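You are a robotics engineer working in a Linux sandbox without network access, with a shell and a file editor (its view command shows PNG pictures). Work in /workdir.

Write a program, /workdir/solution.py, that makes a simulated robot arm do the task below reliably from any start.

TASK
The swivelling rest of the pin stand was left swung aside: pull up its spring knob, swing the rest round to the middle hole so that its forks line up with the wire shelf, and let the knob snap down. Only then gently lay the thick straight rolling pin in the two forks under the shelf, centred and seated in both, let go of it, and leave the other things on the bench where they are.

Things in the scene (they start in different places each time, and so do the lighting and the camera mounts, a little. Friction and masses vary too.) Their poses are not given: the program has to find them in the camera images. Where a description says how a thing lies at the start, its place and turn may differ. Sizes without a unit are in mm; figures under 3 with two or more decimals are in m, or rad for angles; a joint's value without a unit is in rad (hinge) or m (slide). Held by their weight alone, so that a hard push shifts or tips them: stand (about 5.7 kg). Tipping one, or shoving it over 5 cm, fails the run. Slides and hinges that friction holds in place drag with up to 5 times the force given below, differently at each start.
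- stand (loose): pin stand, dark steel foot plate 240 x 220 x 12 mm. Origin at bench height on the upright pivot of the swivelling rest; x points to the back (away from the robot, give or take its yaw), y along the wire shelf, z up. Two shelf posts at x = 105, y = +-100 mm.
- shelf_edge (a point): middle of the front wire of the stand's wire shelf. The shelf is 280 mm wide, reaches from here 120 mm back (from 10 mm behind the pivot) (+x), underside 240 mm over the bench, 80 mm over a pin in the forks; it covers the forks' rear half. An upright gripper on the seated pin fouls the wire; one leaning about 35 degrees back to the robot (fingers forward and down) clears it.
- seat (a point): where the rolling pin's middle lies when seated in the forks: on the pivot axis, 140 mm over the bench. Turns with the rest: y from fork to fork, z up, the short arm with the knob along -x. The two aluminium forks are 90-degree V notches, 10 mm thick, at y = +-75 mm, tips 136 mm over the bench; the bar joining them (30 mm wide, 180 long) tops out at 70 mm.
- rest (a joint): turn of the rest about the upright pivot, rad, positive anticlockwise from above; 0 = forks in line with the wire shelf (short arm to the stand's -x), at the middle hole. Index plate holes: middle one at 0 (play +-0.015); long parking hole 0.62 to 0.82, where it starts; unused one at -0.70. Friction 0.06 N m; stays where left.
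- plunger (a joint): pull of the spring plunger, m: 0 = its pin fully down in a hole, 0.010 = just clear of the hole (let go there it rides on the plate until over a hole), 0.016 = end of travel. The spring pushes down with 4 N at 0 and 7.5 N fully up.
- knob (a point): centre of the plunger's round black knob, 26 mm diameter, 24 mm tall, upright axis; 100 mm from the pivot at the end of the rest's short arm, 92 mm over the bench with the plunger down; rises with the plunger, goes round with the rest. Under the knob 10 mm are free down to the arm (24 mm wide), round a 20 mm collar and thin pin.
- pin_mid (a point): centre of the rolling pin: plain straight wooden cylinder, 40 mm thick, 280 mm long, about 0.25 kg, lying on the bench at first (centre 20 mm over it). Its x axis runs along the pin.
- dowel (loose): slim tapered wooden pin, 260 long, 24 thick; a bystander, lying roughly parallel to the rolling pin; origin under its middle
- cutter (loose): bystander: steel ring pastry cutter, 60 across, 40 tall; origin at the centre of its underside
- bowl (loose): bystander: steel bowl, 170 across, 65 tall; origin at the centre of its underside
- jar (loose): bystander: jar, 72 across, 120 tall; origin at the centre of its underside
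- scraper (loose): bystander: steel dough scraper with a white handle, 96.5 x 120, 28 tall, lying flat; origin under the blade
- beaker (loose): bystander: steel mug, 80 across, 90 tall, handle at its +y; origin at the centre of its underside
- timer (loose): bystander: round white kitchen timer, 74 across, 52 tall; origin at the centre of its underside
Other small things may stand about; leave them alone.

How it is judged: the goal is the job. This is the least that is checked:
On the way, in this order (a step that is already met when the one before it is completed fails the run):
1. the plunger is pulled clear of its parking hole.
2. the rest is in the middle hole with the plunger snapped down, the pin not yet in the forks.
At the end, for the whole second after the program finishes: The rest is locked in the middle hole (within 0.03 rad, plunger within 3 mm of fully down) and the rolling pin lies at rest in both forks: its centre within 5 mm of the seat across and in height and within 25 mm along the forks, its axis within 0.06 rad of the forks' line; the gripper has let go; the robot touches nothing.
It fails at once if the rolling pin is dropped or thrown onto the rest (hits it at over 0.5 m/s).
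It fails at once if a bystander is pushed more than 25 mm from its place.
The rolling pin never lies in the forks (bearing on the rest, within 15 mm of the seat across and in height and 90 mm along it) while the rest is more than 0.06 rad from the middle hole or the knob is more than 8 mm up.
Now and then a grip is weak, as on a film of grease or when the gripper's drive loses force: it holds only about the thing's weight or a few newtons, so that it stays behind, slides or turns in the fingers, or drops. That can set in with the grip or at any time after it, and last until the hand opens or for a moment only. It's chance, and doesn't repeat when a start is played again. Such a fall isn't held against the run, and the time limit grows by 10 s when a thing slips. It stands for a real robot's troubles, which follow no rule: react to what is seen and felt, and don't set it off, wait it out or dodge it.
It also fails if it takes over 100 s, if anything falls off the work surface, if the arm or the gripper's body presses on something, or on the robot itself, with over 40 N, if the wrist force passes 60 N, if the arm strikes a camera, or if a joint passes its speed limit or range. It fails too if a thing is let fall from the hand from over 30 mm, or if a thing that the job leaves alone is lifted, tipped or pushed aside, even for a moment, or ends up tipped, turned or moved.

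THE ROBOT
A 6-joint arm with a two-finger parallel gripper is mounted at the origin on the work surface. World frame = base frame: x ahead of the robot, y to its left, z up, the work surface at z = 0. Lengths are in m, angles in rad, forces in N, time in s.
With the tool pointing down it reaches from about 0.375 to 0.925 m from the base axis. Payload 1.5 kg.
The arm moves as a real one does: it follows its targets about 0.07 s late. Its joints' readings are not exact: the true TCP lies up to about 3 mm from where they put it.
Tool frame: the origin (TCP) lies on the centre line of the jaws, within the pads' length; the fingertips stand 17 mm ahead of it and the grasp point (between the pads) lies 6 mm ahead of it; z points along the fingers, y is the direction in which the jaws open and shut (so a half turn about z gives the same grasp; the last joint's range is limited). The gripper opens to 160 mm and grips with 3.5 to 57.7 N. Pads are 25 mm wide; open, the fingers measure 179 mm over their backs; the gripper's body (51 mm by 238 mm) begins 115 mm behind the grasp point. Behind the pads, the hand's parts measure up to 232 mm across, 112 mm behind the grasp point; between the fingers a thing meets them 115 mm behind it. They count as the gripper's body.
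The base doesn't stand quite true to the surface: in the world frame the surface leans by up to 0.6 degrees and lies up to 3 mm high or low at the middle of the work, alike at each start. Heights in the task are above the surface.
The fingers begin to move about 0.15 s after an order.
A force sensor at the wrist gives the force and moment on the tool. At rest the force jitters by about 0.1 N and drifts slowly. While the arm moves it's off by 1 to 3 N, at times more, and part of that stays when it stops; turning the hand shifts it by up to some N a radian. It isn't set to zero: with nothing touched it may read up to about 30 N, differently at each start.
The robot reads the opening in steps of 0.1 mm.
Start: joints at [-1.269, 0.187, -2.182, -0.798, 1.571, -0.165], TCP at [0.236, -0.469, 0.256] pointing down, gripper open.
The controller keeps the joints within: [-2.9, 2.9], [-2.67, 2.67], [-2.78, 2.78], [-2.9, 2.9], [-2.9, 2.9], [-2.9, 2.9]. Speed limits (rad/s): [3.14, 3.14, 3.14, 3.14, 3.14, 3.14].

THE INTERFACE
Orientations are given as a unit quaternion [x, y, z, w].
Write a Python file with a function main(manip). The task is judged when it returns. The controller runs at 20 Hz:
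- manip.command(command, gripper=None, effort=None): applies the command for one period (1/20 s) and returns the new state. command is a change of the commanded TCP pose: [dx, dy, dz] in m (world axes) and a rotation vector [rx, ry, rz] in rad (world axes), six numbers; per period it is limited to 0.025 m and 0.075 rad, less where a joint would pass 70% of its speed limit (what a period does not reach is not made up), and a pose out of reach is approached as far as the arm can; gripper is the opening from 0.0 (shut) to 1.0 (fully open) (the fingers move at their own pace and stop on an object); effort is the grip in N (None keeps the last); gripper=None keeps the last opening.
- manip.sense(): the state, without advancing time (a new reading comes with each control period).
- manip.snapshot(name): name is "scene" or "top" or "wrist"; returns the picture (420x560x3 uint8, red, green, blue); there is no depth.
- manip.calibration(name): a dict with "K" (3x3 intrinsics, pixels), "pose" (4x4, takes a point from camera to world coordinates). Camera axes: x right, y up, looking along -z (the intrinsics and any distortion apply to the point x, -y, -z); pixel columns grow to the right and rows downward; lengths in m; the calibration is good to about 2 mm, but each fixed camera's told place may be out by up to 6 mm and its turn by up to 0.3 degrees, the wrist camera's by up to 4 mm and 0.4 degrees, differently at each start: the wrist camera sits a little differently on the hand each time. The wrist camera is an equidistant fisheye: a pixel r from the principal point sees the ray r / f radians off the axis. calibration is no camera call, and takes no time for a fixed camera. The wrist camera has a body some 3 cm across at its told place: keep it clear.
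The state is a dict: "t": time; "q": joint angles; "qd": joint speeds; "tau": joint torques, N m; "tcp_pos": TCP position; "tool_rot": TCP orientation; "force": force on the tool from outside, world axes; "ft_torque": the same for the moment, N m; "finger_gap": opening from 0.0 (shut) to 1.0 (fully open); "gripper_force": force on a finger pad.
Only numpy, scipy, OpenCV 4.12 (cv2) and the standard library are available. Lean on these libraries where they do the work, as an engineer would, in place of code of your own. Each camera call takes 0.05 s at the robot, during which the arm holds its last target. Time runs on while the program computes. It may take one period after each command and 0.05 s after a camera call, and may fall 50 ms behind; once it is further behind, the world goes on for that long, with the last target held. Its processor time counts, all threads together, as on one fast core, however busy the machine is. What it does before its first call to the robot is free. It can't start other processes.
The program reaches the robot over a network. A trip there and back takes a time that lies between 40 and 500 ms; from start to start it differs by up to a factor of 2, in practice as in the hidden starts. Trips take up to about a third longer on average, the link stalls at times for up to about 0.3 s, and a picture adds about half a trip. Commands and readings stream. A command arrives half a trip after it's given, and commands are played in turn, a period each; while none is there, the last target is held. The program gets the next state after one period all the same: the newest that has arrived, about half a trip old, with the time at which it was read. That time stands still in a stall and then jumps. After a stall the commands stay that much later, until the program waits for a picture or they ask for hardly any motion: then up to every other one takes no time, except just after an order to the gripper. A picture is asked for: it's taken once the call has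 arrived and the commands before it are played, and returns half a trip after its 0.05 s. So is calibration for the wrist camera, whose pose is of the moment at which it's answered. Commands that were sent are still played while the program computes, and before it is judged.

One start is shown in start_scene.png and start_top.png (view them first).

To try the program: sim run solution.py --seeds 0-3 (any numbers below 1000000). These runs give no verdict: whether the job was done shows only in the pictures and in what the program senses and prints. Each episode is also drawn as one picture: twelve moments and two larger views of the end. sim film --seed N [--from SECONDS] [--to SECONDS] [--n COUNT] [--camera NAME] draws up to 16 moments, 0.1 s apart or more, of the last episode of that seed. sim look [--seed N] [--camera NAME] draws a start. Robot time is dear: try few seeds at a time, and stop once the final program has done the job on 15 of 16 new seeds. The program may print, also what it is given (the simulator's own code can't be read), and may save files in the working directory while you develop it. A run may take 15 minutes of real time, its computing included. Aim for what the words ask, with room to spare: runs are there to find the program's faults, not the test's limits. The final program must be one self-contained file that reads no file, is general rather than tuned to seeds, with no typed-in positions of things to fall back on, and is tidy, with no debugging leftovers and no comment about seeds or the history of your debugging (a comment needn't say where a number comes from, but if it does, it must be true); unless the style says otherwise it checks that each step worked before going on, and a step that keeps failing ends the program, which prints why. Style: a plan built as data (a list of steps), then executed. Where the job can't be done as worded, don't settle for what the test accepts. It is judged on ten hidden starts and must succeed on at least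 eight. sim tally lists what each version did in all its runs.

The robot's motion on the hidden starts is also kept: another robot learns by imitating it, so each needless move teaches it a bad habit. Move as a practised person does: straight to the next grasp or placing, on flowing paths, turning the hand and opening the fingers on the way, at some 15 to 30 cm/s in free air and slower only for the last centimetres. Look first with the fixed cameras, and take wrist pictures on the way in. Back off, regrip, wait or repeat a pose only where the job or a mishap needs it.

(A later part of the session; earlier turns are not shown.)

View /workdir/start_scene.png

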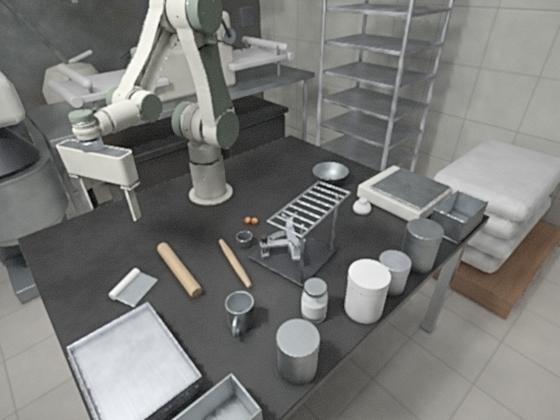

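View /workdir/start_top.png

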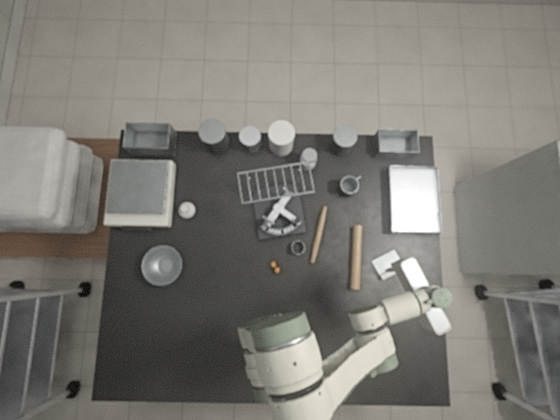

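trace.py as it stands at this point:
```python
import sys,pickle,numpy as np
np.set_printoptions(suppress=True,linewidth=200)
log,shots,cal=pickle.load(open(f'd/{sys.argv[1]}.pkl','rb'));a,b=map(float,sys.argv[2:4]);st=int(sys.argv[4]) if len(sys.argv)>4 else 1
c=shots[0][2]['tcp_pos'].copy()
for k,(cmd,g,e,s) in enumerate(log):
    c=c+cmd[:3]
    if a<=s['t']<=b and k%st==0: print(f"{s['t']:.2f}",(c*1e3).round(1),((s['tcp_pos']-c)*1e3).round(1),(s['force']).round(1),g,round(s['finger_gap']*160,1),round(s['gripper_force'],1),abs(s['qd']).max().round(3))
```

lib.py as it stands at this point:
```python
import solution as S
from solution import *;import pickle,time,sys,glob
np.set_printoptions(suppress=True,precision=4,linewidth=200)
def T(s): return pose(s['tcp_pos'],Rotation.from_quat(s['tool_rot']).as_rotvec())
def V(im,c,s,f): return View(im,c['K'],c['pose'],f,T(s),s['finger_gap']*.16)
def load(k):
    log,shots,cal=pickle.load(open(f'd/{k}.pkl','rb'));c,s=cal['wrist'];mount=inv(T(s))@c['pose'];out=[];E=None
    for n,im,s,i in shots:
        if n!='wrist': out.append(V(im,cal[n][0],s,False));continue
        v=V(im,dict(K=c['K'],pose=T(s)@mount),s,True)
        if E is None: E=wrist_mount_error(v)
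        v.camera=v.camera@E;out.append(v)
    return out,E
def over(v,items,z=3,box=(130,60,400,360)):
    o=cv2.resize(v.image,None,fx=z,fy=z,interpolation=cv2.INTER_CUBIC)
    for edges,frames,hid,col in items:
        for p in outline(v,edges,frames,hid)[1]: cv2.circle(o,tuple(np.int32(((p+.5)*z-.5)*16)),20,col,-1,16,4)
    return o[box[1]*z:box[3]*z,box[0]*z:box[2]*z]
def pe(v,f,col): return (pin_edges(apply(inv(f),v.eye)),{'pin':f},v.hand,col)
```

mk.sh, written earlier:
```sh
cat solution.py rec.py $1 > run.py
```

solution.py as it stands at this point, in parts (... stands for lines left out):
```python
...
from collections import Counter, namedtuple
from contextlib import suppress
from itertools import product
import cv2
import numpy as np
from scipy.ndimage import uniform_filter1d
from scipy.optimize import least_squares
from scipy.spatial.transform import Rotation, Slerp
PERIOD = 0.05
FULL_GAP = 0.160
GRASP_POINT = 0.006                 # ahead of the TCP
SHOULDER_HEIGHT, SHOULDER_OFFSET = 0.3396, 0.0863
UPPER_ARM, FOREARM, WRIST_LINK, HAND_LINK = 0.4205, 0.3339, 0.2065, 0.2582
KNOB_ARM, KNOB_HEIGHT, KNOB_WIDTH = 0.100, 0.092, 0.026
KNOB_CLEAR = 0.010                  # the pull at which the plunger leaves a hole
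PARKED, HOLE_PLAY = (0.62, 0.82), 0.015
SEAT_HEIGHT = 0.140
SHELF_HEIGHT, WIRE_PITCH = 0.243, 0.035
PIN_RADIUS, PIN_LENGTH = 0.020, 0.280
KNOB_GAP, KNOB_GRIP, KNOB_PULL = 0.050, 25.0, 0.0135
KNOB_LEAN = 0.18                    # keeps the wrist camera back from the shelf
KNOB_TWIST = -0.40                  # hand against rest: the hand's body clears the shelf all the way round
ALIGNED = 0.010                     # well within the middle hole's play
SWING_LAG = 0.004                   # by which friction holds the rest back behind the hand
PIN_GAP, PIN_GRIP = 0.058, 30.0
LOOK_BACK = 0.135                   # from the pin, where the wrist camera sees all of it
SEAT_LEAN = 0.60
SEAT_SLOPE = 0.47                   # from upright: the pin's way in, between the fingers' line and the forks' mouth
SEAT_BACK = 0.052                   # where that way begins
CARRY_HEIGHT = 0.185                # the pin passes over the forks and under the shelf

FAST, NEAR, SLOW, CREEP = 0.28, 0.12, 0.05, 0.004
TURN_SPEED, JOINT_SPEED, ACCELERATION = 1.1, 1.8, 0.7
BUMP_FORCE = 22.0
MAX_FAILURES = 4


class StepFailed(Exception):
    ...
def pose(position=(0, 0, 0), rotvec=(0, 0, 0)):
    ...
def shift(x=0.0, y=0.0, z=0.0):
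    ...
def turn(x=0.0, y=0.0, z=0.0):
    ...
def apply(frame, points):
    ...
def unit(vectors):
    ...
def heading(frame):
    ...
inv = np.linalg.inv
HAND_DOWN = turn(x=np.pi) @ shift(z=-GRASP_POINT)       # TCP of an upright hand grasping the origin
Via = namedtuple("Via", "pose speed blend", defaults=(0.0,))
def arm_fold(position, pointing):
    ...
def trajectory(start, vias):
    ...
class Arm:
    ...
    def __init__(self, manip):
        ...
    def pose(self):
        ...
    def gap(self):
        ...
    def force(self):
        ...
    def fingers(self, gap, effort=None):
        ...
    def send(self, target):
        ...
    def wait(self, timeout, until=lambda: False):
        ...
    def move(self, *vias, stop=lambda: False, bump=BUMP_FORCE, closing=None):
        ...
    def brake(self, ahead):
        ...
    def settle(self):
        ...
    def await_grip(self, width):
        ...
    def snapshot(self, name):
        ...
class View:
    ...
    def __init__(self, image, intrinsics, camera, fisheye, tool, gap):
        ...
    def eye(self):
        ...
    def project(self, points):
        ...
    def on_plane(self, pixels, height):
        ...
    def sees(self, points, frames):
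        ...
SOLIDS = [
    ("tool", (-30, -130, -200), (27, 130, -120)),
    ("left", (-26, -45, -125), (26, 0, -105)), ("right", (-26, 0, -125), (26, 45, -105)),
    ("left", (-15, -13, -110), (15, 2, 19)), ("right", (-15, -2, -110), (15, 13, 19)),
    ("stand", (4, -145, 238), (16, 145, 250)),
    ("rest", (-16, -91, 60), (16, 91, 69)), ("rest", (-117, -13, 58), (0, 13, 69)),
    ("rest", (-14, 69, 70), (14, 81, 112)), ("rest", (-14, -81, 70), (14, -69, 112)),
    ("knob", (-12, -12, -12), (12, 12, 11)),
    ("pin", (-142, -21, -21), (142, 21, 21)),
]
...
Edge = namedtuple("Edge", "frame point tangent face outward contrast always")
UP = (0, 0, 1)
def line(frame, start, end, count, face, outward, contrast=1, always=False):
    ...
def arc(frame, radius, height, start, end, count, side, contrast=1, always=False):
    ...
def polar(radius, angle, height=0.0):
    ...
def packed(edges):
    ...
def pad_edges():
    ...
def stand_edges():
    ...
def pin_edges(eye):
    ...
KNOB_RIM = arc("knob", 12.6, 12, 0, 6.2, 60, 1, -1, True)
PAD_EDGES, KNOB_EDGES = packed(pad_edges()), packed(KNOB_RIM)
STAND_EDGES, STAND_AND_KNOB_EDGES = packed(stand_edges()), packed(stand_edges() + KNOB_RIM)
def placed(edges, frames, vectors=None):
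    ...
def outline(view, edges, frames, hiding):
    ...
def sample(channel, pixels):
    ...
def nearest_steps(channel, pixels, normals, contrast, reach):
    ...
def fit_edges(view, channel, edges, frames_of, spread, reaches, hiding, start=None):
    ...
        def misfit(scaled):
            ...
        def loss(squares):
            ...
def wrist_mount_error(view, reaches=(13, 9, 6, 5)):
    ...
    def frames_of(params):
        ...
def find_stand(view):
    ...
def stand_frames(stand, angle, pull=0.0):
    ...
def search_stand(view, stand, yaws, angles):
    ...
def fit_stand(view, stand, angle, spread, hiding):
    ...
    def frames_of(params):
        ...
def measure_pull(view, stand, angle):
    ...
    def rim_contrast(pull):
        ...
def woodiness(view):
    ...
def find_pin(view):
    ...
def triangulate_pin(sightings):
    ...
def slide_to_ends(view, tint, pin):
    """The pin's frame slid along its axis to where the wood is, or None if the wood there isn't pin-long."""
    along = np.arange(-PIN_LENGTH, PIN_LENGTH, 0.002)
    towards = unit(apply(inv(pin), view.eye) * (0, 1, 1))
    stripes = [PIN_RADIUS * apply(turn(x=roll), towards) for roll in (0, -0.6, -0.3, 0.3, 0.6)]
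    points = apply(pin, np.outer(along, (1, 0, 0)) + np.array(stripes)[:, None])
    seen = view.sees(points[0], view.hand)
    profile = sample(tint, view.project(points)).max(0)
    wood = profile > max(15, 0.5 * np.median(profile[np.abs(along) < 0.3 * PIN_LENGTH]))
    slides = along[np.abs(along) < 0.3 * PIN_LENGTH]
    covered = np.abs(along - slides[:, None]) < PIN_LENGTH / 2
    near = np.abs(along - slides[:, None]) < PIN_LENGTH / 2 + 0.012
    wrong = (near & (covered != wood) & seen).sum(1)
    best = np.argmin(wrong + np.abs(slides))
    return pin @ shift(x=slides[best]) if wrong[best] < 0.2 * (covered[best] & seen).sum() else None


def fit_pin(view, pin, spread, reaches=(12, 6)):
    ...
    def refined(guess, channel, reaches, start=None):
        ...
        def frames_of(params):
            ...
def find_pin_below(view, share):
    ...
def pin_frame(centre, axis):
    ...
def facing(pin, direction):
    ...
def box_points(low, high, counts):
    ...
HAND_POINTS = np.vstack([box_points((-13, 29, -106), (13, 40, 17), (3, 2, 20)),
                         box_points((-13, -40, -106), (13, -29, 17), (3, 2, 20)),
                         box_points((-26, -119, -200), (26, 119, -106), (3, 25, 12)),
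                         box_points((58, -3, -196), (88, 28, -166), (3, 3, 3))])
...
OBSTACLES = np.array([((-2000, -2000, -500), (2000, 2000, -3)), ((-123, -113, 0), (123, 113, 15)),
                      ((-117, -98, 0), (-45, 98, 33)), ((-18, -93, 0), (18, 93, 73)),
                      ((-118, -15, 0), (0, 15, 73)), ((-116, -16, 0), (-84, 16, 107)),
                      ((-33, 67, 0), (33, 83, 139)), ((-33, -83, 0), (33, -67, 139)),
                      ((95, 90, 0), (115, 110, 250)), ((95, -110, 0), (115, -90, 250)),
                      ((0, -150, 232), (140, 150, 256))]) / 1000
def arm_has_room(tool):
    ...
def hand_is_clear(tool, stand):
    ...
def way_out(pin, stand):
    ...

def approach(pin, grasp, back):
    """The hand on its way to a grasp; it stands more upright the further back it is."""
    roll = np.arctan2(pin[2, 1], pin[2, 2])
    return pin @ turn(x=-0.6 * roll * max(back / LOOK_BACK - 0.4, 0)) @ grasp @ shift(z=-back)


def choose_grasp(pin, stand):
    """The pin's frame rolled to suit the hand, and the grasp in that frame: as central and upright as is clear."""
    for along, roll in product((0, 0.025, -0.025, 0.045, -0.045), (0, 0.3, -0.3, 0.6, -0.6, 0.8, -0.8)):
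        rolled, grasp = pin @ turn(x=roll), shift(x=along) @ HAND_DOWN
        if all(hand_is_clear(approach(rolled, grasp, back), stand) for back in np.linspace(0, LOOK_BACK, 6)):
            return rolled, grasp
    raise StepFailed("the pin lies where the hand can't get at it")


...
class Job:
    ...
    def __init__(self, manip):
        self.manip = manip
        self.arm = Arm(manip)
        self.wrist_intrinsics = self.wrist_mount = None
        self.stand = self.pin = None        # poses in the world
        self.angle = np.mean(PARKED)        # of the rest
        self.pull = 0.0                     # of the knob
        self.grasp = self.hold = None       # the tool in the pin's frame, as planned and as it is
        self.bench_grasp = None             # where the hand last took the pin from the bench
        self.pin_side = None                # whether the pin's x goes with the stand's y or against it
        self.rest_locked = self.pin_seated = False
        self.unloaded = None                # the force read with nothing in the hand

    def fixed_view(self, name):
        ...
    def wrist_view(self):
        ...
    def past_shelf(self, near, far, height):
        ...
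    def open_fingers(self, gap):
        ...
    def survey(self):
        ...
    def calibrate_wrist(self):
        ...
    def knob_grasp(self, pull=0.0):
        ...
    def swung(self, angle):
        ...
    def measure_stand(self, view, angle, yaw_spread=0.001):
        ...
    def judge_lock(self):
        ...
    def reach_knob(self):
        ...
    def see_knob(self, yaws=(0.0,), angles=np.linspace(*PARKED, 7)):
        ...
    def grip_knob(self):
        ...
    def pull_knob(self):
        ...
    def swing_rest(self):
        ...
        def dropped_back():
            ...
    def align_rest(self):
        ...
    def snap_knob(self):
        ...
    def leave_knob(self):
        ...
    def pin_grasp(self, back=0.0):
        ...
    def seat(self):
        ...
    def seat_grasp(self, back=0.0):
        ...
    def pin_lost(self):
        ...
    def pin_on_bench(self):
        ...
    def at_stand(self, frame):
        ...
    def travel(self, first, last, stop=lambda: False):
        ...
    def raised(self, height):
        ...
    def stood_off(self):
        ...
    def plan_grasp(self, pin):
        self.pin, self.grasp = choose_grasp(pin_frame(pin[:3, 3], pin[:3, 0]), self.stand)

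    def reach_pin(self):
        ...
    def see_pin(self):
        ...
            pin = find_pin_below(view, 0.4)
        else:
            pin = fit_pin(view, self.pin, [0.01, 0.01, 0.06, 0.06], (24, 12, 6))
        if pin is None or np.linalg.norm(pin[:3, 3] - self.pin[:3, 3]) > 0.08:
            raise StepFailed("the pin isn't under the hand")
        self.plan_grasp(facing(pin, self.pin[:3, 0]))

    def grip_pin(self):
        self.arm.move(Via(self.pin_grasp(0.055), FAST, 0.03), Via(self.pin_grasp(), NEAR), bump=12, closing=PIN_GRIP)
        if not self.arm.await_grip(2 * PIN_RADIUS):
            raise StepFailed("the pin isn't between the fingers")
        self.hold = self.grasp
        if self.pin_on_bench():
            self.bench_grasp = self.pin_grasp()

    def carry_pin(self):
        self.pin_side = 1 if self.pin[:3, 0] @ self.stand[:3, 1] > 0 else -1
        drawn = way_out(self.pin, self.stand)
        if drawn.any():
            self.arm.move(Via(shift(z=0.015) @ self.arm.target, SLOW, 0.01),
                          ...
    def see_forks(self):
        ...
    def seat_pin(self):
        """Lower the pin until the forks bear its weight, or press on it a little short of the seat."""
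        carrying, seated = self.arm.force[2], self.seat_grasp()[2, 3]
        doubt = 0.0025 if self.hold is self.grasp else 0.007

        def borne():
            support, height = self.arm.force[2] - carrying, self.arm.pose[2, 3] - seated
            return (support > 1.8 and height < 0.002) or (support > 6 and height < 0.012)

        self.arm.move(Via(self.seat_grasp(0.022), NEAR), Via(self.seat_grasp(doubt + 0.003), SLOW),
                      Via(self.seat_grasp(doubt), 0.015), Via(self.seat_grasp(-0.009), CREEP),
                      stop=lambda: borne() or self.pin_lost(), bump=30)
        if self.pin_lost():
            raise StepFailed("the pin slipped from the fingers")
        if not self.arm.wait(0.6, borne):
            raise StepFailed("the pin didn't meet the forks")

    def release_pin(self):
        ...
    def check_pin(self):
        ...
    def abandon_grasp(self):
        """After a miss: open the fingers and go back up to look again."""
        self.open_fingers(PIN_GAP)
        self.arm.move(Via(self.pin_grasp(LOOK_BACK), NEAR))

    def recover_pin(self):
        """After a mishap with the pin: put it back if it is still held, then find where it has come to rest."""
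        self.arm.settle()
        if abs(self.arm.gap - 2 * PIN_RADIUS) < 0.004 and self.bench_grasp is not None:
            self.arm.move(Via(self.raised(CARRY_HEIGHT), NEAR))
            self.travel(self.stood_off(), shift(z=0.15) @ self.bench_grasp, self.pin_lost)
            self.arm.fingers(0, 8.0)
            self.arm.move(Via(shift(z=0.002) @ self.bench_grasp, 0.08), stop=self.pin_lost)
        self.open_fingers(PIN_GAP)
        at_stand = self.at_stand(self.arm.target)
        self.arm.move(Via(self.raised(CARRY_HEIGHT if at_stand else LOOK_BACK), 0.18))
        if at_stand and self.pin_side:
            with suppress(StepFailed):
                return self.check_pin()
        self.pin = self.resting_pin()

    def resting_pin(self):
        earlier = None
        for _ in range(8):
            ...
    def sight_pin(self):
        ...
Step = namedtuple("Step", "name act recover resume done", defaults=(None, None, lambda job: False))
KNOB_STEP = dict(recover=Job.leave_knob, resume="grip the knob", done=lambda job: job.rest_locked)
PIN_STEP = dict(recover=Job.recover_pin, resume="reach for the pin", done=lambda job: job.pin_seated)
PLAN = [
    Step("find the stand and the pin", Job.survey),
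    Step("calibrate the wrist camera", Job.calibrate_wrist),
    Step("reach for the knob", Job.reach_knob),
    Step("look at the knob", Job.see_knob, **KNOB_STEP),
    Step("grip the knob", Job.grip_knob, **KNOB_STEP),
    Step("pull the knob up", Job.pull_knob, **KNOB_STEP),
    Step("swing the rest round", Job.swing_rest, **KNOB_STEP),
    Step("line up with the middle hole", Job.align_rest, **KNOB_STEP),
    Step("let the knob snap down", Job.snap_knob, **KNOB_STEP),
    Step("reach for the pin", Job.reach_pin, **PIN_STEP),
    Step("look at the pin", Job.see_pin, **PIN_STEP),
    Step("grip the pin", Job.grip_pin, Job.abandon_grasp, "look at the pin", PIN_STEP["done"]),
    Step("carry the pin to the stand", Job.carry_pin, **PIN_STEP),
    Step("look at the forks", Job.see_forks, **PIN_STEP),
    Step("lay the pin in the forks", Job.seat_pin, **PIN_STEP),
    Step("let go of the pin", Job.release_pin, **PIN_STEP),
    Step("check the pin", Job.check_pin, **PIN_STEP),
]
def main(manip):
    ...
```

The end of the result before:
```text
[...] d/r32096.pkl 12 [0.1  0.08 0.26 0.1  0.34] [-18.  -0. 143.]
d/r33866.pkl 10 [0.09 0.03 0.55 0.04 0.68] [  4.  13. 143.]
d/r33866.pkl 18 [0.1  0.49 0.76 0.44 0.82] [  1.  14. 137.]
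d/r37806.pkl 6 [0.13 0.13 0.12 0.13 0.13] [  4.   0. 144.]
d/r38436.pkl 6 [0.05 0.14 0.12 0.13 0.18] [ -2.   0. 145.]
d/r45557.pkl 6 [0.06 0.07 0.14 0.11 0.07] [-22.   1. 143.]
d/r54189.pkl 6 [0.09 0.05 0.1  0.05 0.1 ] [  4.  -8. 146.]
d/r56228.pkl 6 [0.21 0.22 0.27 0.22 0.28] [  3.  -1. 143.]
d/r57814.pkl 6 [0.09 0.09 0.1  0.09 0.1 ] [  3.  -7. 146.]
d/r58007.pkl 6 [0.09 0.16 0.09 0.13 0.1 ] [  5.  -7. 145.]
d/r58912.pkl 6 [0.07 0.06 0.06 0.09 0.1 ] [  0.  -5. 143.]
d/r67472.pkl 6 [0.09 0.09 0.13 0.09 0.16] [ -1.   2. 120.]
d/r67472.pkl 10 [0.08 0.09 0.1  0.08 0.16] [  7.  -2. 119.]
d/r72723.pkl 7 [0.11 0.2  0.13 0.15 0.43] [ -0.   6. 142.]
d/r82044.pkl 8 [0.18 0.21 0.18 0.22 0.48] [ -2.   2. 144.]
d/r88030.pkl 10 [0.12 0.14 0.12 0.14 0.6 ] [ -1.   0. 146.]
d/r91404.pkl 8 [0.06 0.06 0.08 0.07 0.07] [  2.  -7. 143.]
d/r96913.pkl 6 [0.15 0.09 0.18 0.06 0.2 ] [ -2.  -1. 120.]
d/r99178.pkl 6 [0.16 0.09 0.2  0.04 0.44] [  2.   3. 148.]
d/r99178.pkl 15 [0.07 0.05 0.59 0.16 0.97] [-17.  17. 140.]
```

```bash
cd /workdir && python - <<'E'
s=open('solution.py').read()
def rep(a,b):
    global s
    assert s.count(a)==1,a
    s=s.replace(a,b)
rep("FAST, NEAR, SLOW, CREEP = 0.28, 0.12, 0.05, 0.004","FAST, NEAR, SLOW, FEEL, CREEP = 0.28, 0.12, 0.05, 0.015, 0.004")
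rep("Via(self.seat_grasp(doubt), 0.015)","Via(self.seat_grasp(doubt), FEEL)")
rep('''def choose_grasp(pin, stand):
    """The pin's frame rolled to suit the hand, and the grasp in that frame: as central and upright as is clear."""
    for along, roll in product((0, 0.025, -0.025, 0.045, -0.045), (0, 0.3, -0.3, 0.6, -0.6, 0.8, -0.8)):
''','''def choose_grasp(pin, stand, blocked):
    """The pin's frame rolled to suit the hand, and the grasp in that frame: as central and upright as is clear.

    Places near the blocked ones, given along the pin, come last.
    """
    places = sorted((0, 0.025, -0.025, 0.045, -0.045), key=lambda x: sum(abs(x - b) < 0.03 for b in blocked))
    for along, roll in product(places, (0, 0.3, -0.3, 0.6, -0.6, 0.8, -0.8)):
''')
rep("pin[:3, 0]), self.stand)\n","pin[:3, 0]), self.stand, self.blocked)\n")
rep('''        self.rest_locked = self.pin_seated = False
''','''        self.blocked = []                   # places along the pin where the fingers met something
        self.rest_locked = self.pin_seated = self.pin_strayed = False
''')
rep('''    def grip_pin(self):
        self.arm.move(Via(self.pin_grasp(0.055), FAST, 0.03), Via(self.pin_grasp(), NEAR), bump=12, closing=PIN_GRIP)
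''','''    def grip_pin(self):
        """A pin that has strayed may lie against something, so then the fingers feel their way down."""
        if self.pin_strayed:
            self.arm.move(Via(self.pin_grasp(0.04), NEAR), Via(self.pin_grasp(), FEEL), bump=7, closing=PIN_GRIP)
        else:
            self.arm.move(Via(self.pin_grasp(0.055), FAST, 0.03), Via(self.pin_grasp(), NEAR),
                          bump=12, closing=PIN_GRIP)
''')
rep('''        """After a miss: open the fingers and go back up to look again."""
''','''        """After a miss: open the fingers and go back up to look again."""
        if self.arm.opening > 0:
            self.blocked.append(self.grasp[0, 3])
        self.pin_strayed = True
''')
rep('''        self.pin = self.resting_pin()
''','''        pin = self.resting_pin()
        if np.linalg.norm(pin[:3, 3] - self.pin[:3, 3]) > 0.02:
            self.pin_strayed, self.blocked = True, []
        self.pin = pin
''')
open('solution.py','w').write(s)
E
awk 'length>120' solution.py; sh mk.sh x.py; sim run run.py --seeds 18; sim tally | tail -2
```

```text
seed 18: ran (45.74 s, 0.57 s of it while the program computed)
  peaks (forces smoothed over 0.04 s; joint_speed as a share of its limit): {'wrist_N': 9.61, 'joint_speed': 0.58}
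  printed:
       0.00 survey          [ 420.41 -277.33   20.  ] [-0.98  0.19  0.  ] g  roll 0.00
       3.84 see_knob        [611.71  97.28  -3.43] yaw -0.0535 ang 0.8109 pull -4.0
       6.08 pull_knob       [611.28  96.64  -3.17] yaw -0.0540 ang 0.8009 pull 8.0 F [ 3.44 -1.07 -7.9 ]
       8.64 align_rest      [612.01  97.82  -3.71] yaw -0.0551 ang 0.0071 pull 11.0 F [ 4.99 -0.94 -7.36]
       9.14 snap_knob       [611.78  97.24  -3.91] yaw -0.0557 ang 0.0084 pull -1.0 F [-0.52  0.79  0.  ]
      12.16 see_pin         [ 421.91 -280.56   12.42] [ 0.98 -0.19  0.03] g 0.0 roll 0.00
    INJECT pin drops over stand 16.0667
    rec r99178
      16.92 see_forks       [611.78  97.24  -3.91] yaw -0.0557 ang 0.0084 pull -1.0 inhand [ 0. -0.  6.] tilt -0.000
    17.5 s, look at the forks: the pin has slipped in the fingers
    rec r99178
      23.23 see_pin         [472.67 -51.76  20.  ] [-0.47 -0.89  0.  ] g 0.0 roll 0.00
    23.8 s, look at the pin: the pin isn't under the hand
      30.51 see_pin         [478.15 -41.41  24.92] [0.47 0.88 0.07] g 0.0 roll 0.00
      38.06 see_forks       [613.77  95.85  -2.89] yaw -0.0558 ang 0.0084 pull -1.0 inhand [ 0. -0.  6.] tilt -0.000
      38.58 seat_pin        dz -7.2
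      42.53 release_pin     press 3.2
      43.76 check_pin       [ -1.94  -0.99 137.8 ] [-0.  1.  0.]
    Done: the rest is locked and the pin lies in its forks.
    rec r99178
seed 18 drawn, picture: /workdir/pics/film_33_18.png
1 run
version 16, run.py: 1 runs, on seeds 18; peak wrist force 10 N, highest fall 28 mm, largest shift of a thing to be left alone 5 mm
The program as it stands hasn't run.
```

```bash
cd /workdir && sed -i 's/Via(self.seat_grasp(-0.009), CREEP)/Via(self.seat_grasp(-0.012), CREEP)/' solution.py && sim run solution.py --seeds 200-203; sim tally | tail -2
```

```text
seed 200: ran (23.53 s, 0.37 s of it while the program computed)
  peaks (forces smoothed over 0.04 s; joint_speed as a share of its limit): {'wrist_N': 11.19, 'joint_speed': 0.42}
  printed:
    Done: the rest is locked and the pin lies in its forks.
seed 201: ran (22.8 s, 0.32 s of it while the program computed)
  peaks (forces smoothed over 0.04 s; joint_speed as a share of its limit): {'wrist_N': 12.73, 'joint_speed': 0.43}
  printed:
    Done: the rest is locked and the pin lies in its forks.
seed 202: ran (21.26 s, 0.28 s of it while the program computed)
  peaks (forces smoothed over 0.04 s; joint_speed as a share of its limit): {'wrist_N': 9.87, 'joint_speed': 0.57}
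  printed:
    Done: the rest is locked and the pin lies in its forks.
seed 203: ran (43.02 s, 0.8 s of it while the program computed)
  peaks (forces smoothed over 0.04 s; joint_speed as a share of its limit): {'wrist_N': 10.62, 'joint_speed': 0.56}
  printed:
    22.5 s, check the pin: the pin doesn't lie centred in the forks
    30.7 s, reach for the pin: the pin lies where the hand can't get at it
    34.2 s, reach for the pin: the pin lies where the hand can't get at it
    37.8 s, reach for the pin: the pin lies where the hand can't get at it
    41.5 s, reach for the pin: the pin lies where the hand can't get at it
    Giving up: 'reach for the pin' keeps failing.
seed 200 drawn, picture: /workdir/pics/film_37_200.png
seed 201 drawn, picture: /workdir/pics/film_37_201.png
seed 202 drawn, picture: /workdir/pics/film_37_202.png
seed 203 drawn, picture: /workdir/pics/film_37_203.png
4 run
version 16, run.py: 1 runs, on seeds 18; peak wrist force 10 N, highest fall 28 mm, largest shift of a thing to be left alone 5 mm
version 17, solution.py as it stands: 4 runs, on seeds 200-203; peak wrist force 13 N, highest fall 0 mm, largest shift of a thing to be left alone 2 mm
```

View /workdir/pics/film_37_203.png

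```bash
cd /workdir && sim film --seed 203 --from 11 --to 23 --n 16 --camera wrist
```

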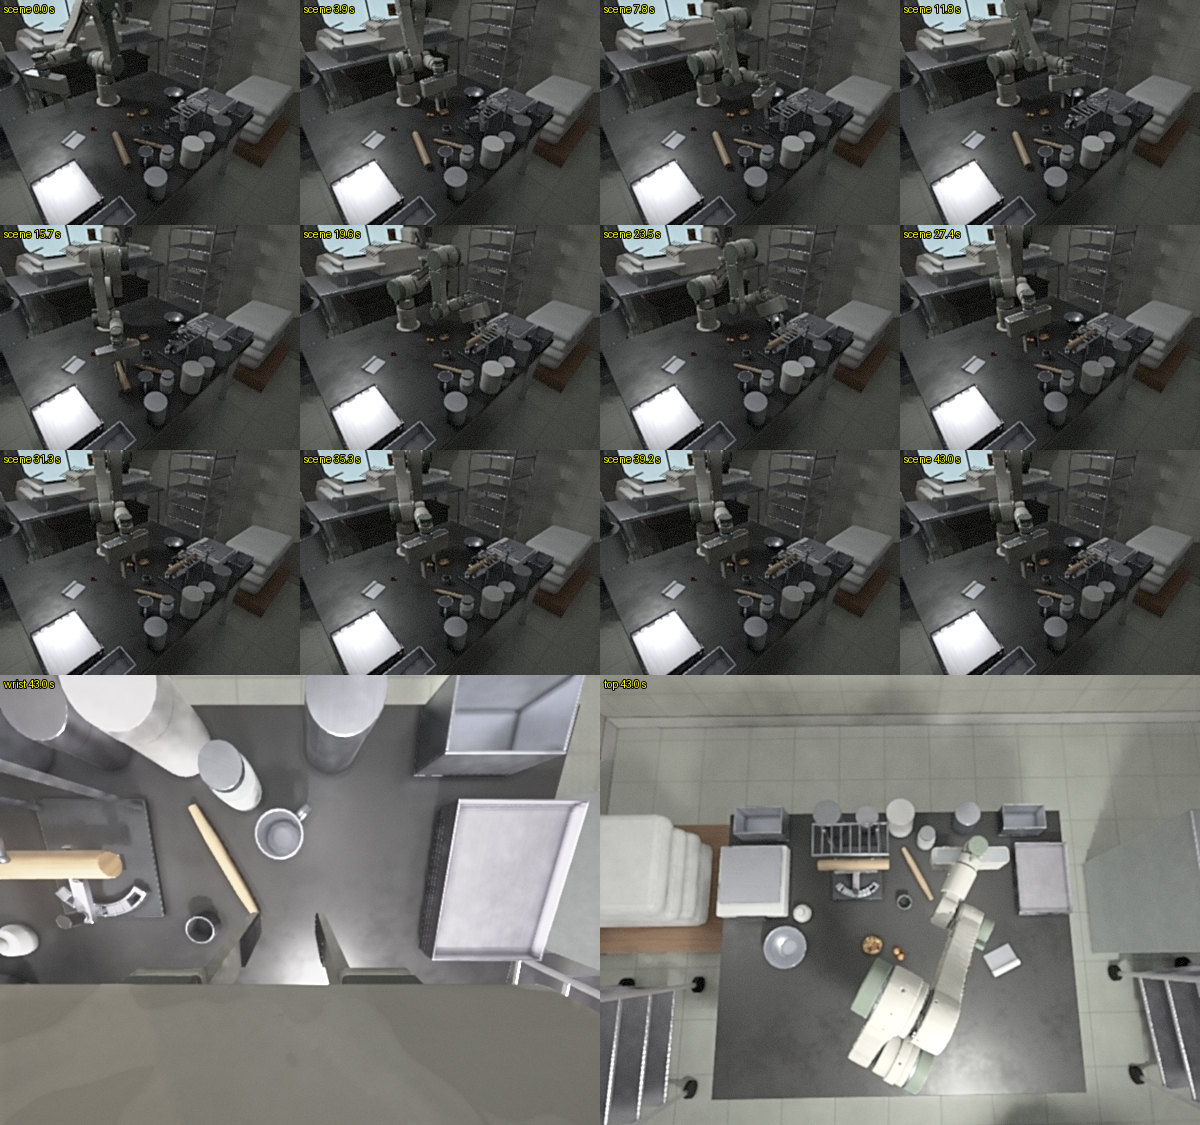

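```text
picture: /workdir/pics/part_5_203.png
```

View /workdir/pics/part_5_203.png

```bash
cd /workdir && sh mk.sh; sim run run.py --seeds 203
```

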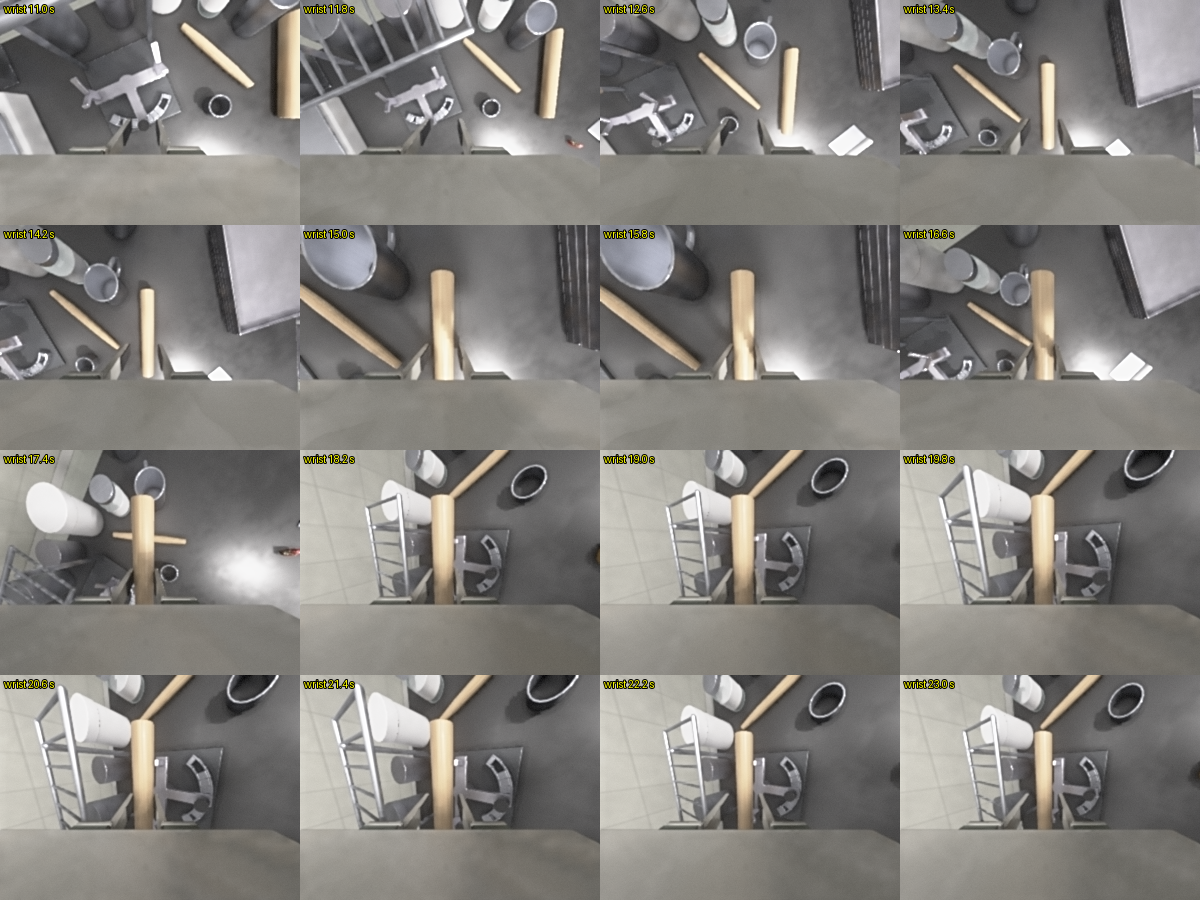

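```text
seed 203: ran (42.46 s, 0.97 s of it while the program computed)
  peaks (forces smoothed over 0.04 s; joint_speed as a share of its limit): {'wrist_N': 17.93, 'joint_speed': 0.56}
  printed:
       0.00 survey          [ 547.13 -251.01   20.  ] [-0.95  0.33  0.  ] g  roll 0.00
       4.36 see_knob        [669.22 171.72  -4.38] yaw 0.0139 ang 0.6796 pull -3.0
       6.68 pull_knob       [668.88 171.94  -4.9 ] yaw 0.0134 ang 0.6769 pull 12.0 F [ 3.72 -0.93 -7.32]
       9.08 align_rest      [669.43 172.21  -3.98] yaw 0.0120 ang -0.0036 pull 12.0 F [ 6.03 -2.71 -7.25]
       9.72 snap_knob       [669.29 171.55  -4.16] yaw 0.0114 ang -0.0026 pull -2.0 F [-1.23  0.09 -0.05]
      12.97 see_pin         [ 550.46 -259.36   15.54] [ 0.95 -0.32 -0.  ] g 0.0 roll 0.00
      17.89 see_forks       [670.82 171.51  -4.59] yaw 0.0107 ang -0.0026 pull -2.0 inhand [ 0. -0.  6.] tilt -0.000
      18.70 seat_pin        dz 3.8
      20.12 release_pin     press 19.4
    rec r42321
      21.38 check_pin       [  0.58 -30.   140.29] [ 0.   -1.    0.01]
    22.0 s, check the pin: the pin doesn't lie centred in the forks
    rec r42321
    30.1 s, reach for the pin: the pin lies where the hand can't get at it
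    rec r42321
    33.7 s, reach for the pin: the pin lies where the hand can't get at it
    rec r42321
    37.3 s, reach for the pin: the pin lies where the hand can't get at it
    rec r42321
    40.9 s, reach for the pin: the pin lies where the hand can't get at it
    Giving up: 'reach for the pin' keeps failing.
    rec r42321
seed 203 drawn, picture: /workdir/pics/film_38_203.png
1 run
```

```bash
cd /workdir && python trace.py r42321 18.6 21.2 1; cat > off10.py <<'E'
from lib import *
vs,E=load('r42321');print([(i,v.fisheye,v.hand['tool'][:3,3].round(3)) for i,v in enumerate(vs)][:16])
ims=[]
for i in (7,8):
    v=vs[i];t=woodiness(v)
    ims.append(np.hstack([cv2.resize(v.image[40:300,200:360],None,fx=3,fy=3),cv2.resize(np.dstack([np.uint8(np.clip(t*2,0,255))]*3)[40:300,200:360],None,fx=3,fy=3)]))
cv2.imwrite('o.png',np.hstack(ims)[...,::-1])
E
python off10.py
```

View /workdir/o.png

```text
18.82 [640.7 176.3 182. ] [ 1.7 -6.1  5.3] [-7.7 16.7  2.4] 0.0 39.6 30.0 0.006
18.85 [641.3 176.3 180.9] [ 1.2 -6.1  6.3] [-7.8 16.7  2.5] 0.0 39.6 30.0 0.004
18.90 [642.5 176.4 178.6] [-0.1 -6.1  8.5] [-7.9 17.2  2.4] 0.0 39.6 30.0 0.005
18.94 [644.5 176.5 174.8] [-2.1 -6.2 12.2] [-7.8 17.1  2.6] 0.0 39.6 30.0 0.003
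19.02 [647.  176.6 170.1] [-4.6 -6.2 16.9] [-7.9 17.   2.2] 0.0 39.6 30.0 0.004
19.06 [649.7 176.8 164.9] [-7.4 -6.2 22.2] [-7.9 17.2  2.3] 0.0 39.6 30.0 0.005
19.11 [652.3 177.  160.1] [-9.9 -6.3 26.9] [-8.  17.1  2.3] 0.0 39.6 30.0 0.002
19.16 [654.3 177.1 156.3] [-11.9  -6.3  30.7] [-8.2 17.   2.4] 0.0 39.6 30.0 0.009
19.23 [655.7 177.1 153.5] [-12.9  -6.2  33.3] [-8.3 17.   2.9] 0.0 39.6 30.0 0.055
19.27 [656.9 177.2 151.2] [-13.1  -6.1  34.5] [-8.7 17.   3.5] 0.0 39.6 30.0 0.13
19.32 [658.  177.2 148.9] [-12.5  -5.7  34.1] [-8.2 16.6  3.7] 0.0 39.6 30.0 0.227
19.37 [659.2 177.2 146.7] [-11.9  -5.2  32.7] [-7.9 17.2  3.7] 0.0 39.6 30.0 0.288
19.43 [660.3 177.2 144.5] [-10.7  -4.7  28.3] [-9.2 16.8  2.4] 0.0 39.6 30.0 0.303
19.48 [661.4 177.2 142.3] [-9.3 -4.7 24.9] [-7.8 17.2  3.1] 0.0 39.6 30.0 0.31
19.52 [662.3 177.2 140.6] [-7.9 -4.9 21.2] [-7.6 16.7  1.5] 0.0 39.6 30.0 0.263
19.57 [662.9 177.2 139.4] [-6.8 -5.1 18. ] [-7.  16.5  1.2] 0.0 39.6 30.0 0.189
19.62 [663.3 177.2 138.7] [-5.9 -5.2 16.1] [-7.4 16.7  2. ] 0.0 39.6 30.0 0.126
19.67 [663.6 177.2 138. ] [-5.1 -5.2 15.6] [-7.9 16.8  2.3] 0.0 39.6 30.0 0.103
19.72 [663.9 177.3 137.4] [-4.1 -5.2 14.9] [-8.  16.8  2.6] 0.0 39.6 30.0 0.101
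19.75 [664.1 177.3 137. ] [-3.4 -5.2 14.4] [-8.1 16.7  2.8] 0.0 39.6 30.0 0.108
19.80 [664.2 177.3 136.8] [-2.3 -5.2 12.8] [-7.9 16.8  3. ] 0.0 39.6 30.0 0.117
19.87 [664.3 177.3 136.6] [-1.  -5.2 10.2] [-7.8 17.   2.3] 0.0 39.6 30.0 0.11
19.92 [664.4 177.3 136.4] [-0.1 -5.4  8.8] [-7.1 16.9  2.9] 0.0 39.6 30.0 0.081
19.98 [664.5 177.3 136.2] [ 0.6 -5.4  8.1] [-8.1 17.   4.6] 0.0 39.6 30.0 0.045
20.02 [664.6 177.3 136.1] [ 0.7 -5.4  8.2] [-16.5  16.1   9.5] 0.0 39.6 30.0 0.023
20.07 [664.7 177.3 135.9] [ 0.6 -5.4  8.3] [-20.5  15.2  12.8] 0.0 39.6 30.0 0.037
20.12 [664.7 177.3 135.9] [ 0.7 -5.4  8.3] [-24.   15.1  14.7] 0.0 39.6 30.0 0.024
20.16 [664.7 177.3 135.9] [ 0.9 -5.4  8.3] [-22.3  14.8  14.2] 0.3625 39.6 30.0 0.025
20.22 [664.7 177.3 135.9] [ 1.3 -5.3  8.3] [-21.7  15.4  14.7] 0.3625 39.6 30.0 0.011
20.27 [664.7 177.3 135.9] [ 1.5 -5.3  8.2] [-22.   15.3  14.9] 0.3625 39.6 30.0 0.007
20.30 [664.7 177.3 135.9] [ 1.5 -5.3  8.2] [-22.3  15.2  14.9] 0.3625 39.6 30.0 0.007
20.34 [664.7 177.3 135.9] [ 1.6 -5.3  8.2] [-22.4  15.4  15.4] 0.3625 39.6 30.0 0.01
20.42 [664.7 177.3 135.9] [ 1.8 -5.3  8.2] [-22.3  15.2  15.8] 0.3625 39.6 30.0 0.008
20.45 [664.7 177.3 135.9] [ 1.9 -5.2  8.2] [-22.2  15.3  15.8] 0.3625 39.6 30.0 0.007
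20.50 [664.7 177.3 135.9] [ 2.  -5.2  8.2] [-22.   15.3  15.7] 0.3625 39.6 30.0 0.003
20.56 [664.7 177.3 135.9] [ 2.  -5.2  8.2] [-22.   15.4  15.7] 0.3625 39.6 30.0 0.002
20.62 [664.7 177.3 135.9] [ 2.2 -4.7  7.3] [-7.6 18.6  3.5] 0.3625 41.9 0.0 0.087
20.67 [664.7 177.3 135.9] [ 2.2 -5.1  6.5] [-8.4 16.5  4.6] 0.3625 47.8 0.0 0.043
20.71 [664.5 177.3 136.1] [ 2.4 -5.2  6.1] [-8.1 16.8  5. ] 0.3625 53.6 0.0 0.025
20.76 [663.9 177.3 137.1] [ 3.2 -5.1  5.1] [-7.9 17.2  5. ] 0.3625 56.5 0.0 0.014
20.82 [662.4 177.2 139.2] [ 4.5 -5.1  2.4] [-7.8 17.   4.5] 0.3625 57.6 0.0 0.012
20.88 [659.9 177.2 142.9] [ 6.9 -5.1 -1.4] [-8.  16.8  4.7] 0.3625 57.9 0.0 0.003
20.93 [656.4 177.2 147.9] [10.3 -5.  -6.6] [-7.8 16.9  4.6] 0.3625 57.9 0.0 0.006
20.98 [652.1 177.1 154.2] [ 14.6  -5.  -13. ] [-8.1 17.   4.6] 0.3625 58.0 0.0 0.006
21.02 [647.4 177.  161.1] [ 19.4  -5.  -20. ] [-8.  17.1  4.9] 0.3625 58.0 0.0 0.003
21.07 [642.9 177.  167.7] [ 23.8  -4.9 -26.7] [-7.9 16.7  4.8] 0.3625 58.0 0.0 0.002
21.11 [639.1 176.9 173.1] [ 27.5  -4.8 -32.1] [-8.1 17.   4.7] 0.3625 58.0 0.0 0.002
21.17 [636.4 176.9 177.1] [ 30.   -4.9 -36.1] [-7.3 17.3  4.2] 0.3625 58.0 0.0 0.044
[(0, False, array([ 0.235, -0.463,  0.251])), (1, True, array([ 0.235, -0.464,  0.251])), (2, True, array([0.593, 0.108, 0.163])), (3, True, array([0.592, 0.108, 0.107])), (4, True, array([0.569, 0.171, 0.107])), (5, True, array([0.568, 0.172, 0.107])), (6, True, array([ 0.547, -0.252,  0.161])), (7, True, array([0.643, 0.17 , 0.188])), (8, True, array([0.635, 0.171, 0.185])), (9, True, array([0.635, 0.172, 0.185])), (10, True, array([0.635, 0.172, 0.186])), (11, False, array([0.635, 0.172, 0.186])), (12, False, array([0.635, 0.172, 0.186])), (13, True, array([ 0.615, -0.229,  0.241])), (14, False, array([ 0.615, -0.23 ,  0.241])), (15, False, array([ 0.615, -0.23 ,  0.241]))]
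```

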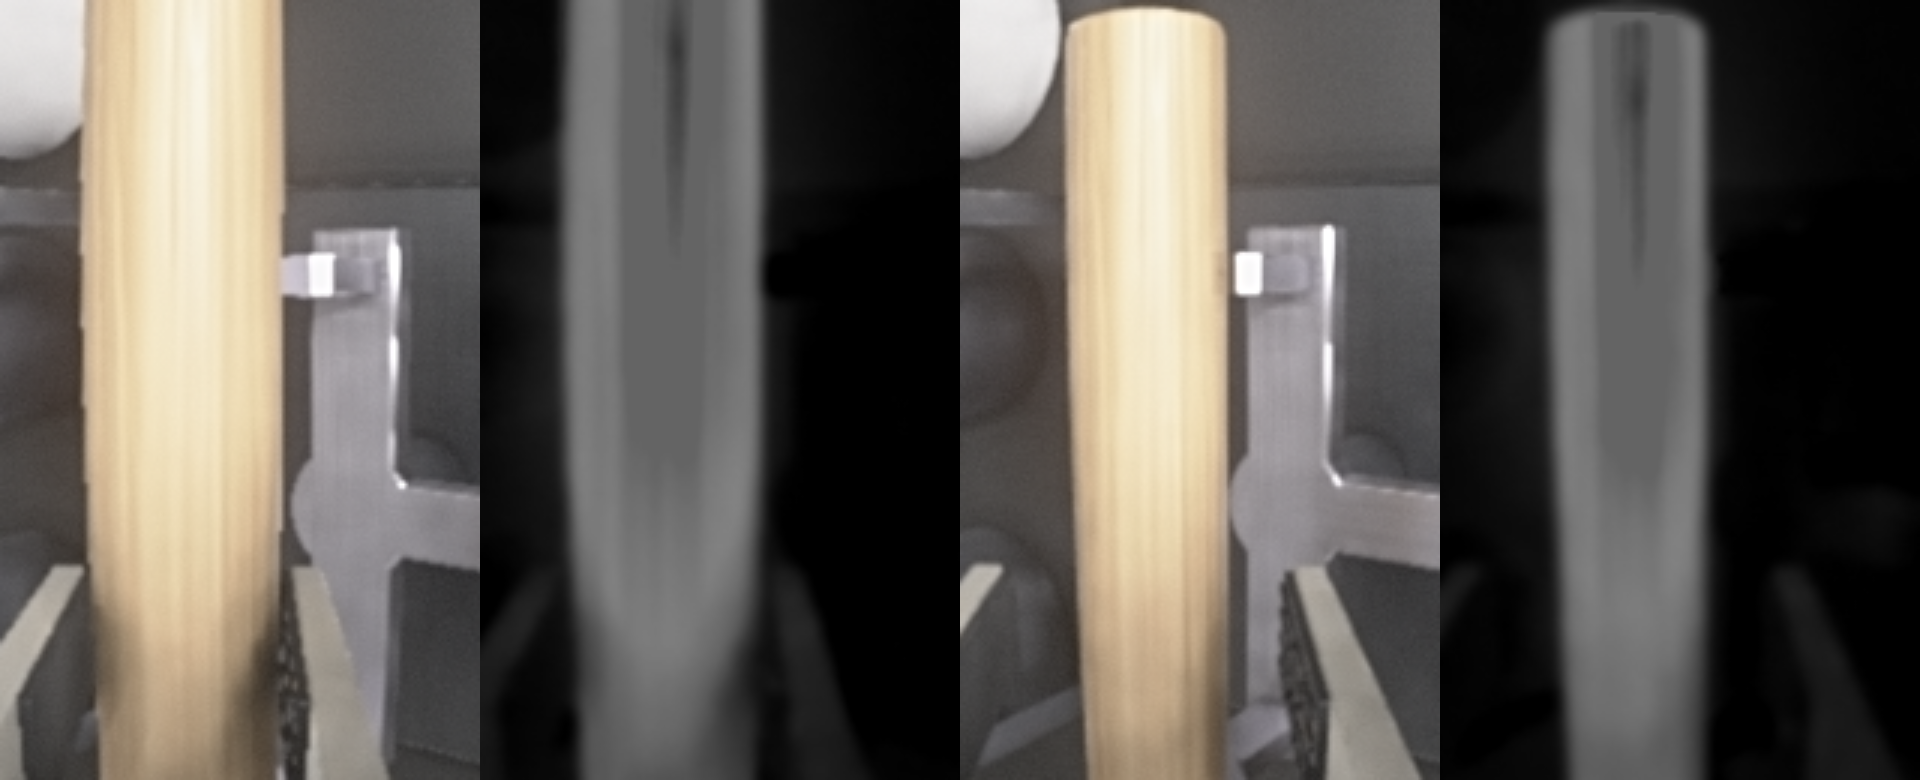

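```bash
cd /workdir && cat > off10.py <<'E'
from lib import *
vs,E=load('r42321')
ims=[vs[i].image for i in (6,7,8,14)]
v2,_=load('r03775');ims+=[v2[7].image,v2[8].image]
cv2.imwrite('o.png',np.vstack([np.hstack(ims[:3]),np.hstack(ims[3:])])[...,::-1])
E
python off10.py
```

View /workdir/o.png

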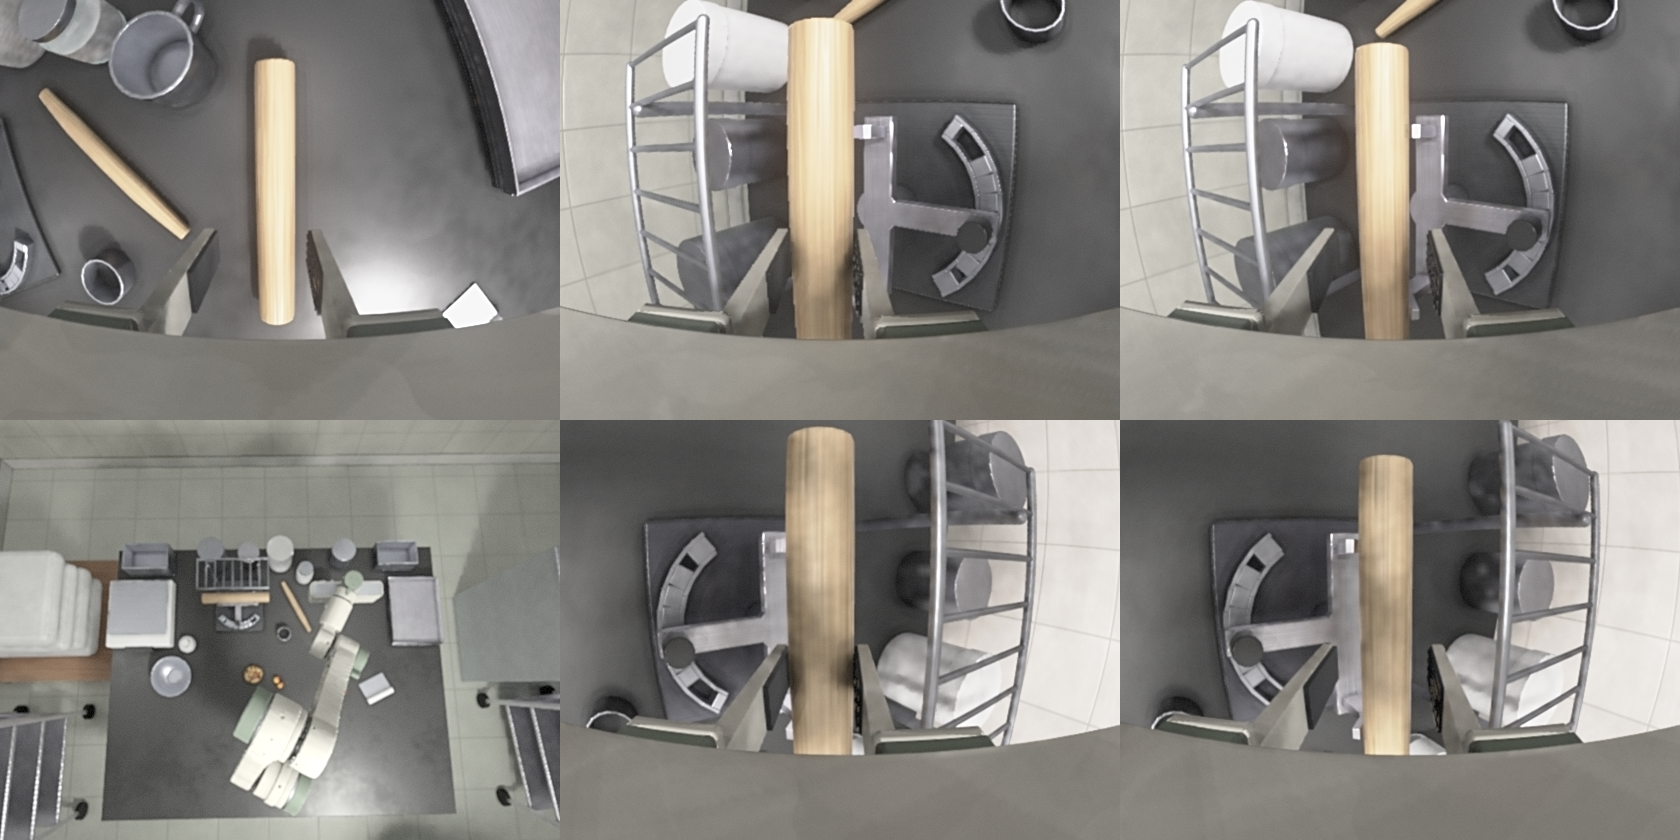

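```bash
cd /workdir && cp solution.py old_solution.py && python - <<'E'
s=open('solution.py').read()
def rep(a,b):
    global s
    assert s.count(a)==1,a
    s=s.replace(a,b)
rep('''    """The pin's frame slid along its axis to where the wood is, or None if the wood there isn't pin-long."""
''','''    """The pin's frame slid along its axis to where the wood is, or None if the wood there isn't pin-long.

    Wood counts where it shows on both sides of the axis, which the slim dowel behind the pin doesn't.
    """
''')
rep("for roll in (0, -0.6, -0.3, 0.3, 0.6)]","for roll in (-0.45, -0.6, -0.8, 0.45, 0.6, 0.8)]")
rep("    seen = view.sees(points[0], view.hand)\n","    seen = view.sees(points.mean(0), view.hand)\n")
rep("view.project(points)).max(0)\n","view.project(points)).reshape(2, 3, -1).max(1).min(0)\n")
rep("np.argmin(wrong + np.abs(slides))","np.argmin(wrong + np.abs(slides) / 0.03)")
open('solution.py','w').write(s)
E
cat > off11.py <<'E'
from lib import *
import old_solution as O
def fmt(p,e): return 'None' if p is None else str((apply(inv(e),p[:3,3])*1e3).round(1))
for f in sorted(glob.glob('d/r*.pkl')):
    try: vs,E=load(f[2:-4])
    except Exception as e: continue
    for i,v in enumerate(vs):
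        if not v.fisheye: continue
        t=v.hand['tool'];gap=np.linalg.norm(v.hand['left'][:3,3]-v.hand['right'][:3,3]);lean=np.arccos(-t[2,2])
        def both(fn):
            r=[]
            for M in (O,S):
                try: r.append(fn(M))
                except M.StepFailed: r.append(None)
            return r
        if abs(gap-.04)<.003 and lean>.4: k='held';e=t@inv(HAND_DOWN);r=both(lambda M:M.fit_pin(v,e,[0.001, 0.005, 0.03, 0.002]))
        elif abs(gap-.058)<.003 and lean>.4: k='check';e=t@shift(z=.055)@inv(HAND_DOWN);r=both(lambda M:M.fit_pin(v,e,[0.005, 0.003, 0.02, 0.03]))
        elif abs(gap-.058)<.003 and t[2,3]<.18: k='bench';e=t@shift(z=.135)@inv(HAND_DOWN);r=both(lambda M:M.find_pin_below(v,.4))
        else: continue
        a,b=(fmt(p,e) for p in r)
        diff=(r[0] is None)!=(r[1] is None) or (r[0] is not None and np.abs(r[0]-r[1])[:3,3].max()>.001)
        print(f[2:-4],i,k,a,b if diff else '=')
E
python off11.py > o11.txt; grep -vc '=$' o11.txt; wc -l o11.txt; grep -v '=$' o11.txt
cat > off12.py <<'E'
from lib import *
for f in sorted(glob.glob('d/r*.pkl')):
    log,shots,cal=pickle.load(open(f,'rb'))
    for k in range(1,len(log)):
        if log[k-1][1]==0 and log[k][1] and abs(log[k][3]['finger_gap']*160-40)<2:
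            t=T(log[k][3])
            if t[2,2]>-.9 and t[2,3]<.16 and k+9<len(log):
                F=np.array([l[3]['force'] for l in log[k-30:k+8]]);F-=np.median(F[:15],0);m=F[np.linalg.norm(F,axis=1).argmax()]
                fw=unit(t[:3,2]*(1,1,0));print(f[2:-4],round(m@fw,1),round(m[2],1))
vs,E=load('r42321')
sg=[(v,*find_pin(v)) for v in vs[14:16]];print([s[2] for s in sg]);p=triangulate_pin(sg) if all(s[1] is not None for s in sg) else sg[0][1]
st=shift(.67082,.17151,-.0046)@turn(z=.0107);print(inv(st)@p)
E
python off12.py
```

```text
7
87 o11.txt
r07284 21 check [26.2  2.6  2.7] [28.2  2.7  2.6]
r42321 7 held [ 6.2 -0.  -2.5] [-1.9  0.  -3.4]
r42321 8 check [30.   1.8 -0.1] [-2.1  1.6 -0.6]
r42321 9 check [30.   3.   0.1] [-1.5  2.8 -0.2]
r42321 10 check [27.8  2.9 -0.2] [-1.6  2.7 -0.3]
r99178 21 bench [-22.7 -11.4   1.9] None
r99178 22 held [0.5 0.7 6.8] [1.6 0.8 6.8]
r03775 -6.5 7.1
r05199 -11.5 9.1
r07284 2.1 3.4
r12223 -7.8 9.4
r29875 -10.8 8.6
r32096 -9.5 9.5
r33866 -1.1 3.4
r37806 2.7 6.0
r38436 0.8 6.3
r42321 -16.1 12.1
r45557 4.9 8.0
r54189 -5.2 9.3
r56228 3.7 5.9
r57814 -15.9 15.2
r58912 -7.5 12.0
r67472 -14.2 11.9
r72723 4.9 8.2
r82044 -12.5 13.6
r88030 -6.1 8.2
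r89189 5.5 8.9
r91404 -6.5 4.9
r96913 -11.3 12.5
r99178 -2.9 3.4
[np.float64(0.3122526198143887), np.float64(0.1258812988539506)]
[[ 0.1182  0.9926 -0.0267 -0.0172]
 [-0.9682  0.1212  0.2191 -0.0094]
 [ 0.2207  0.      0.9753  0.0992]
 [ 0.      0.      0.      1.    ]]
```

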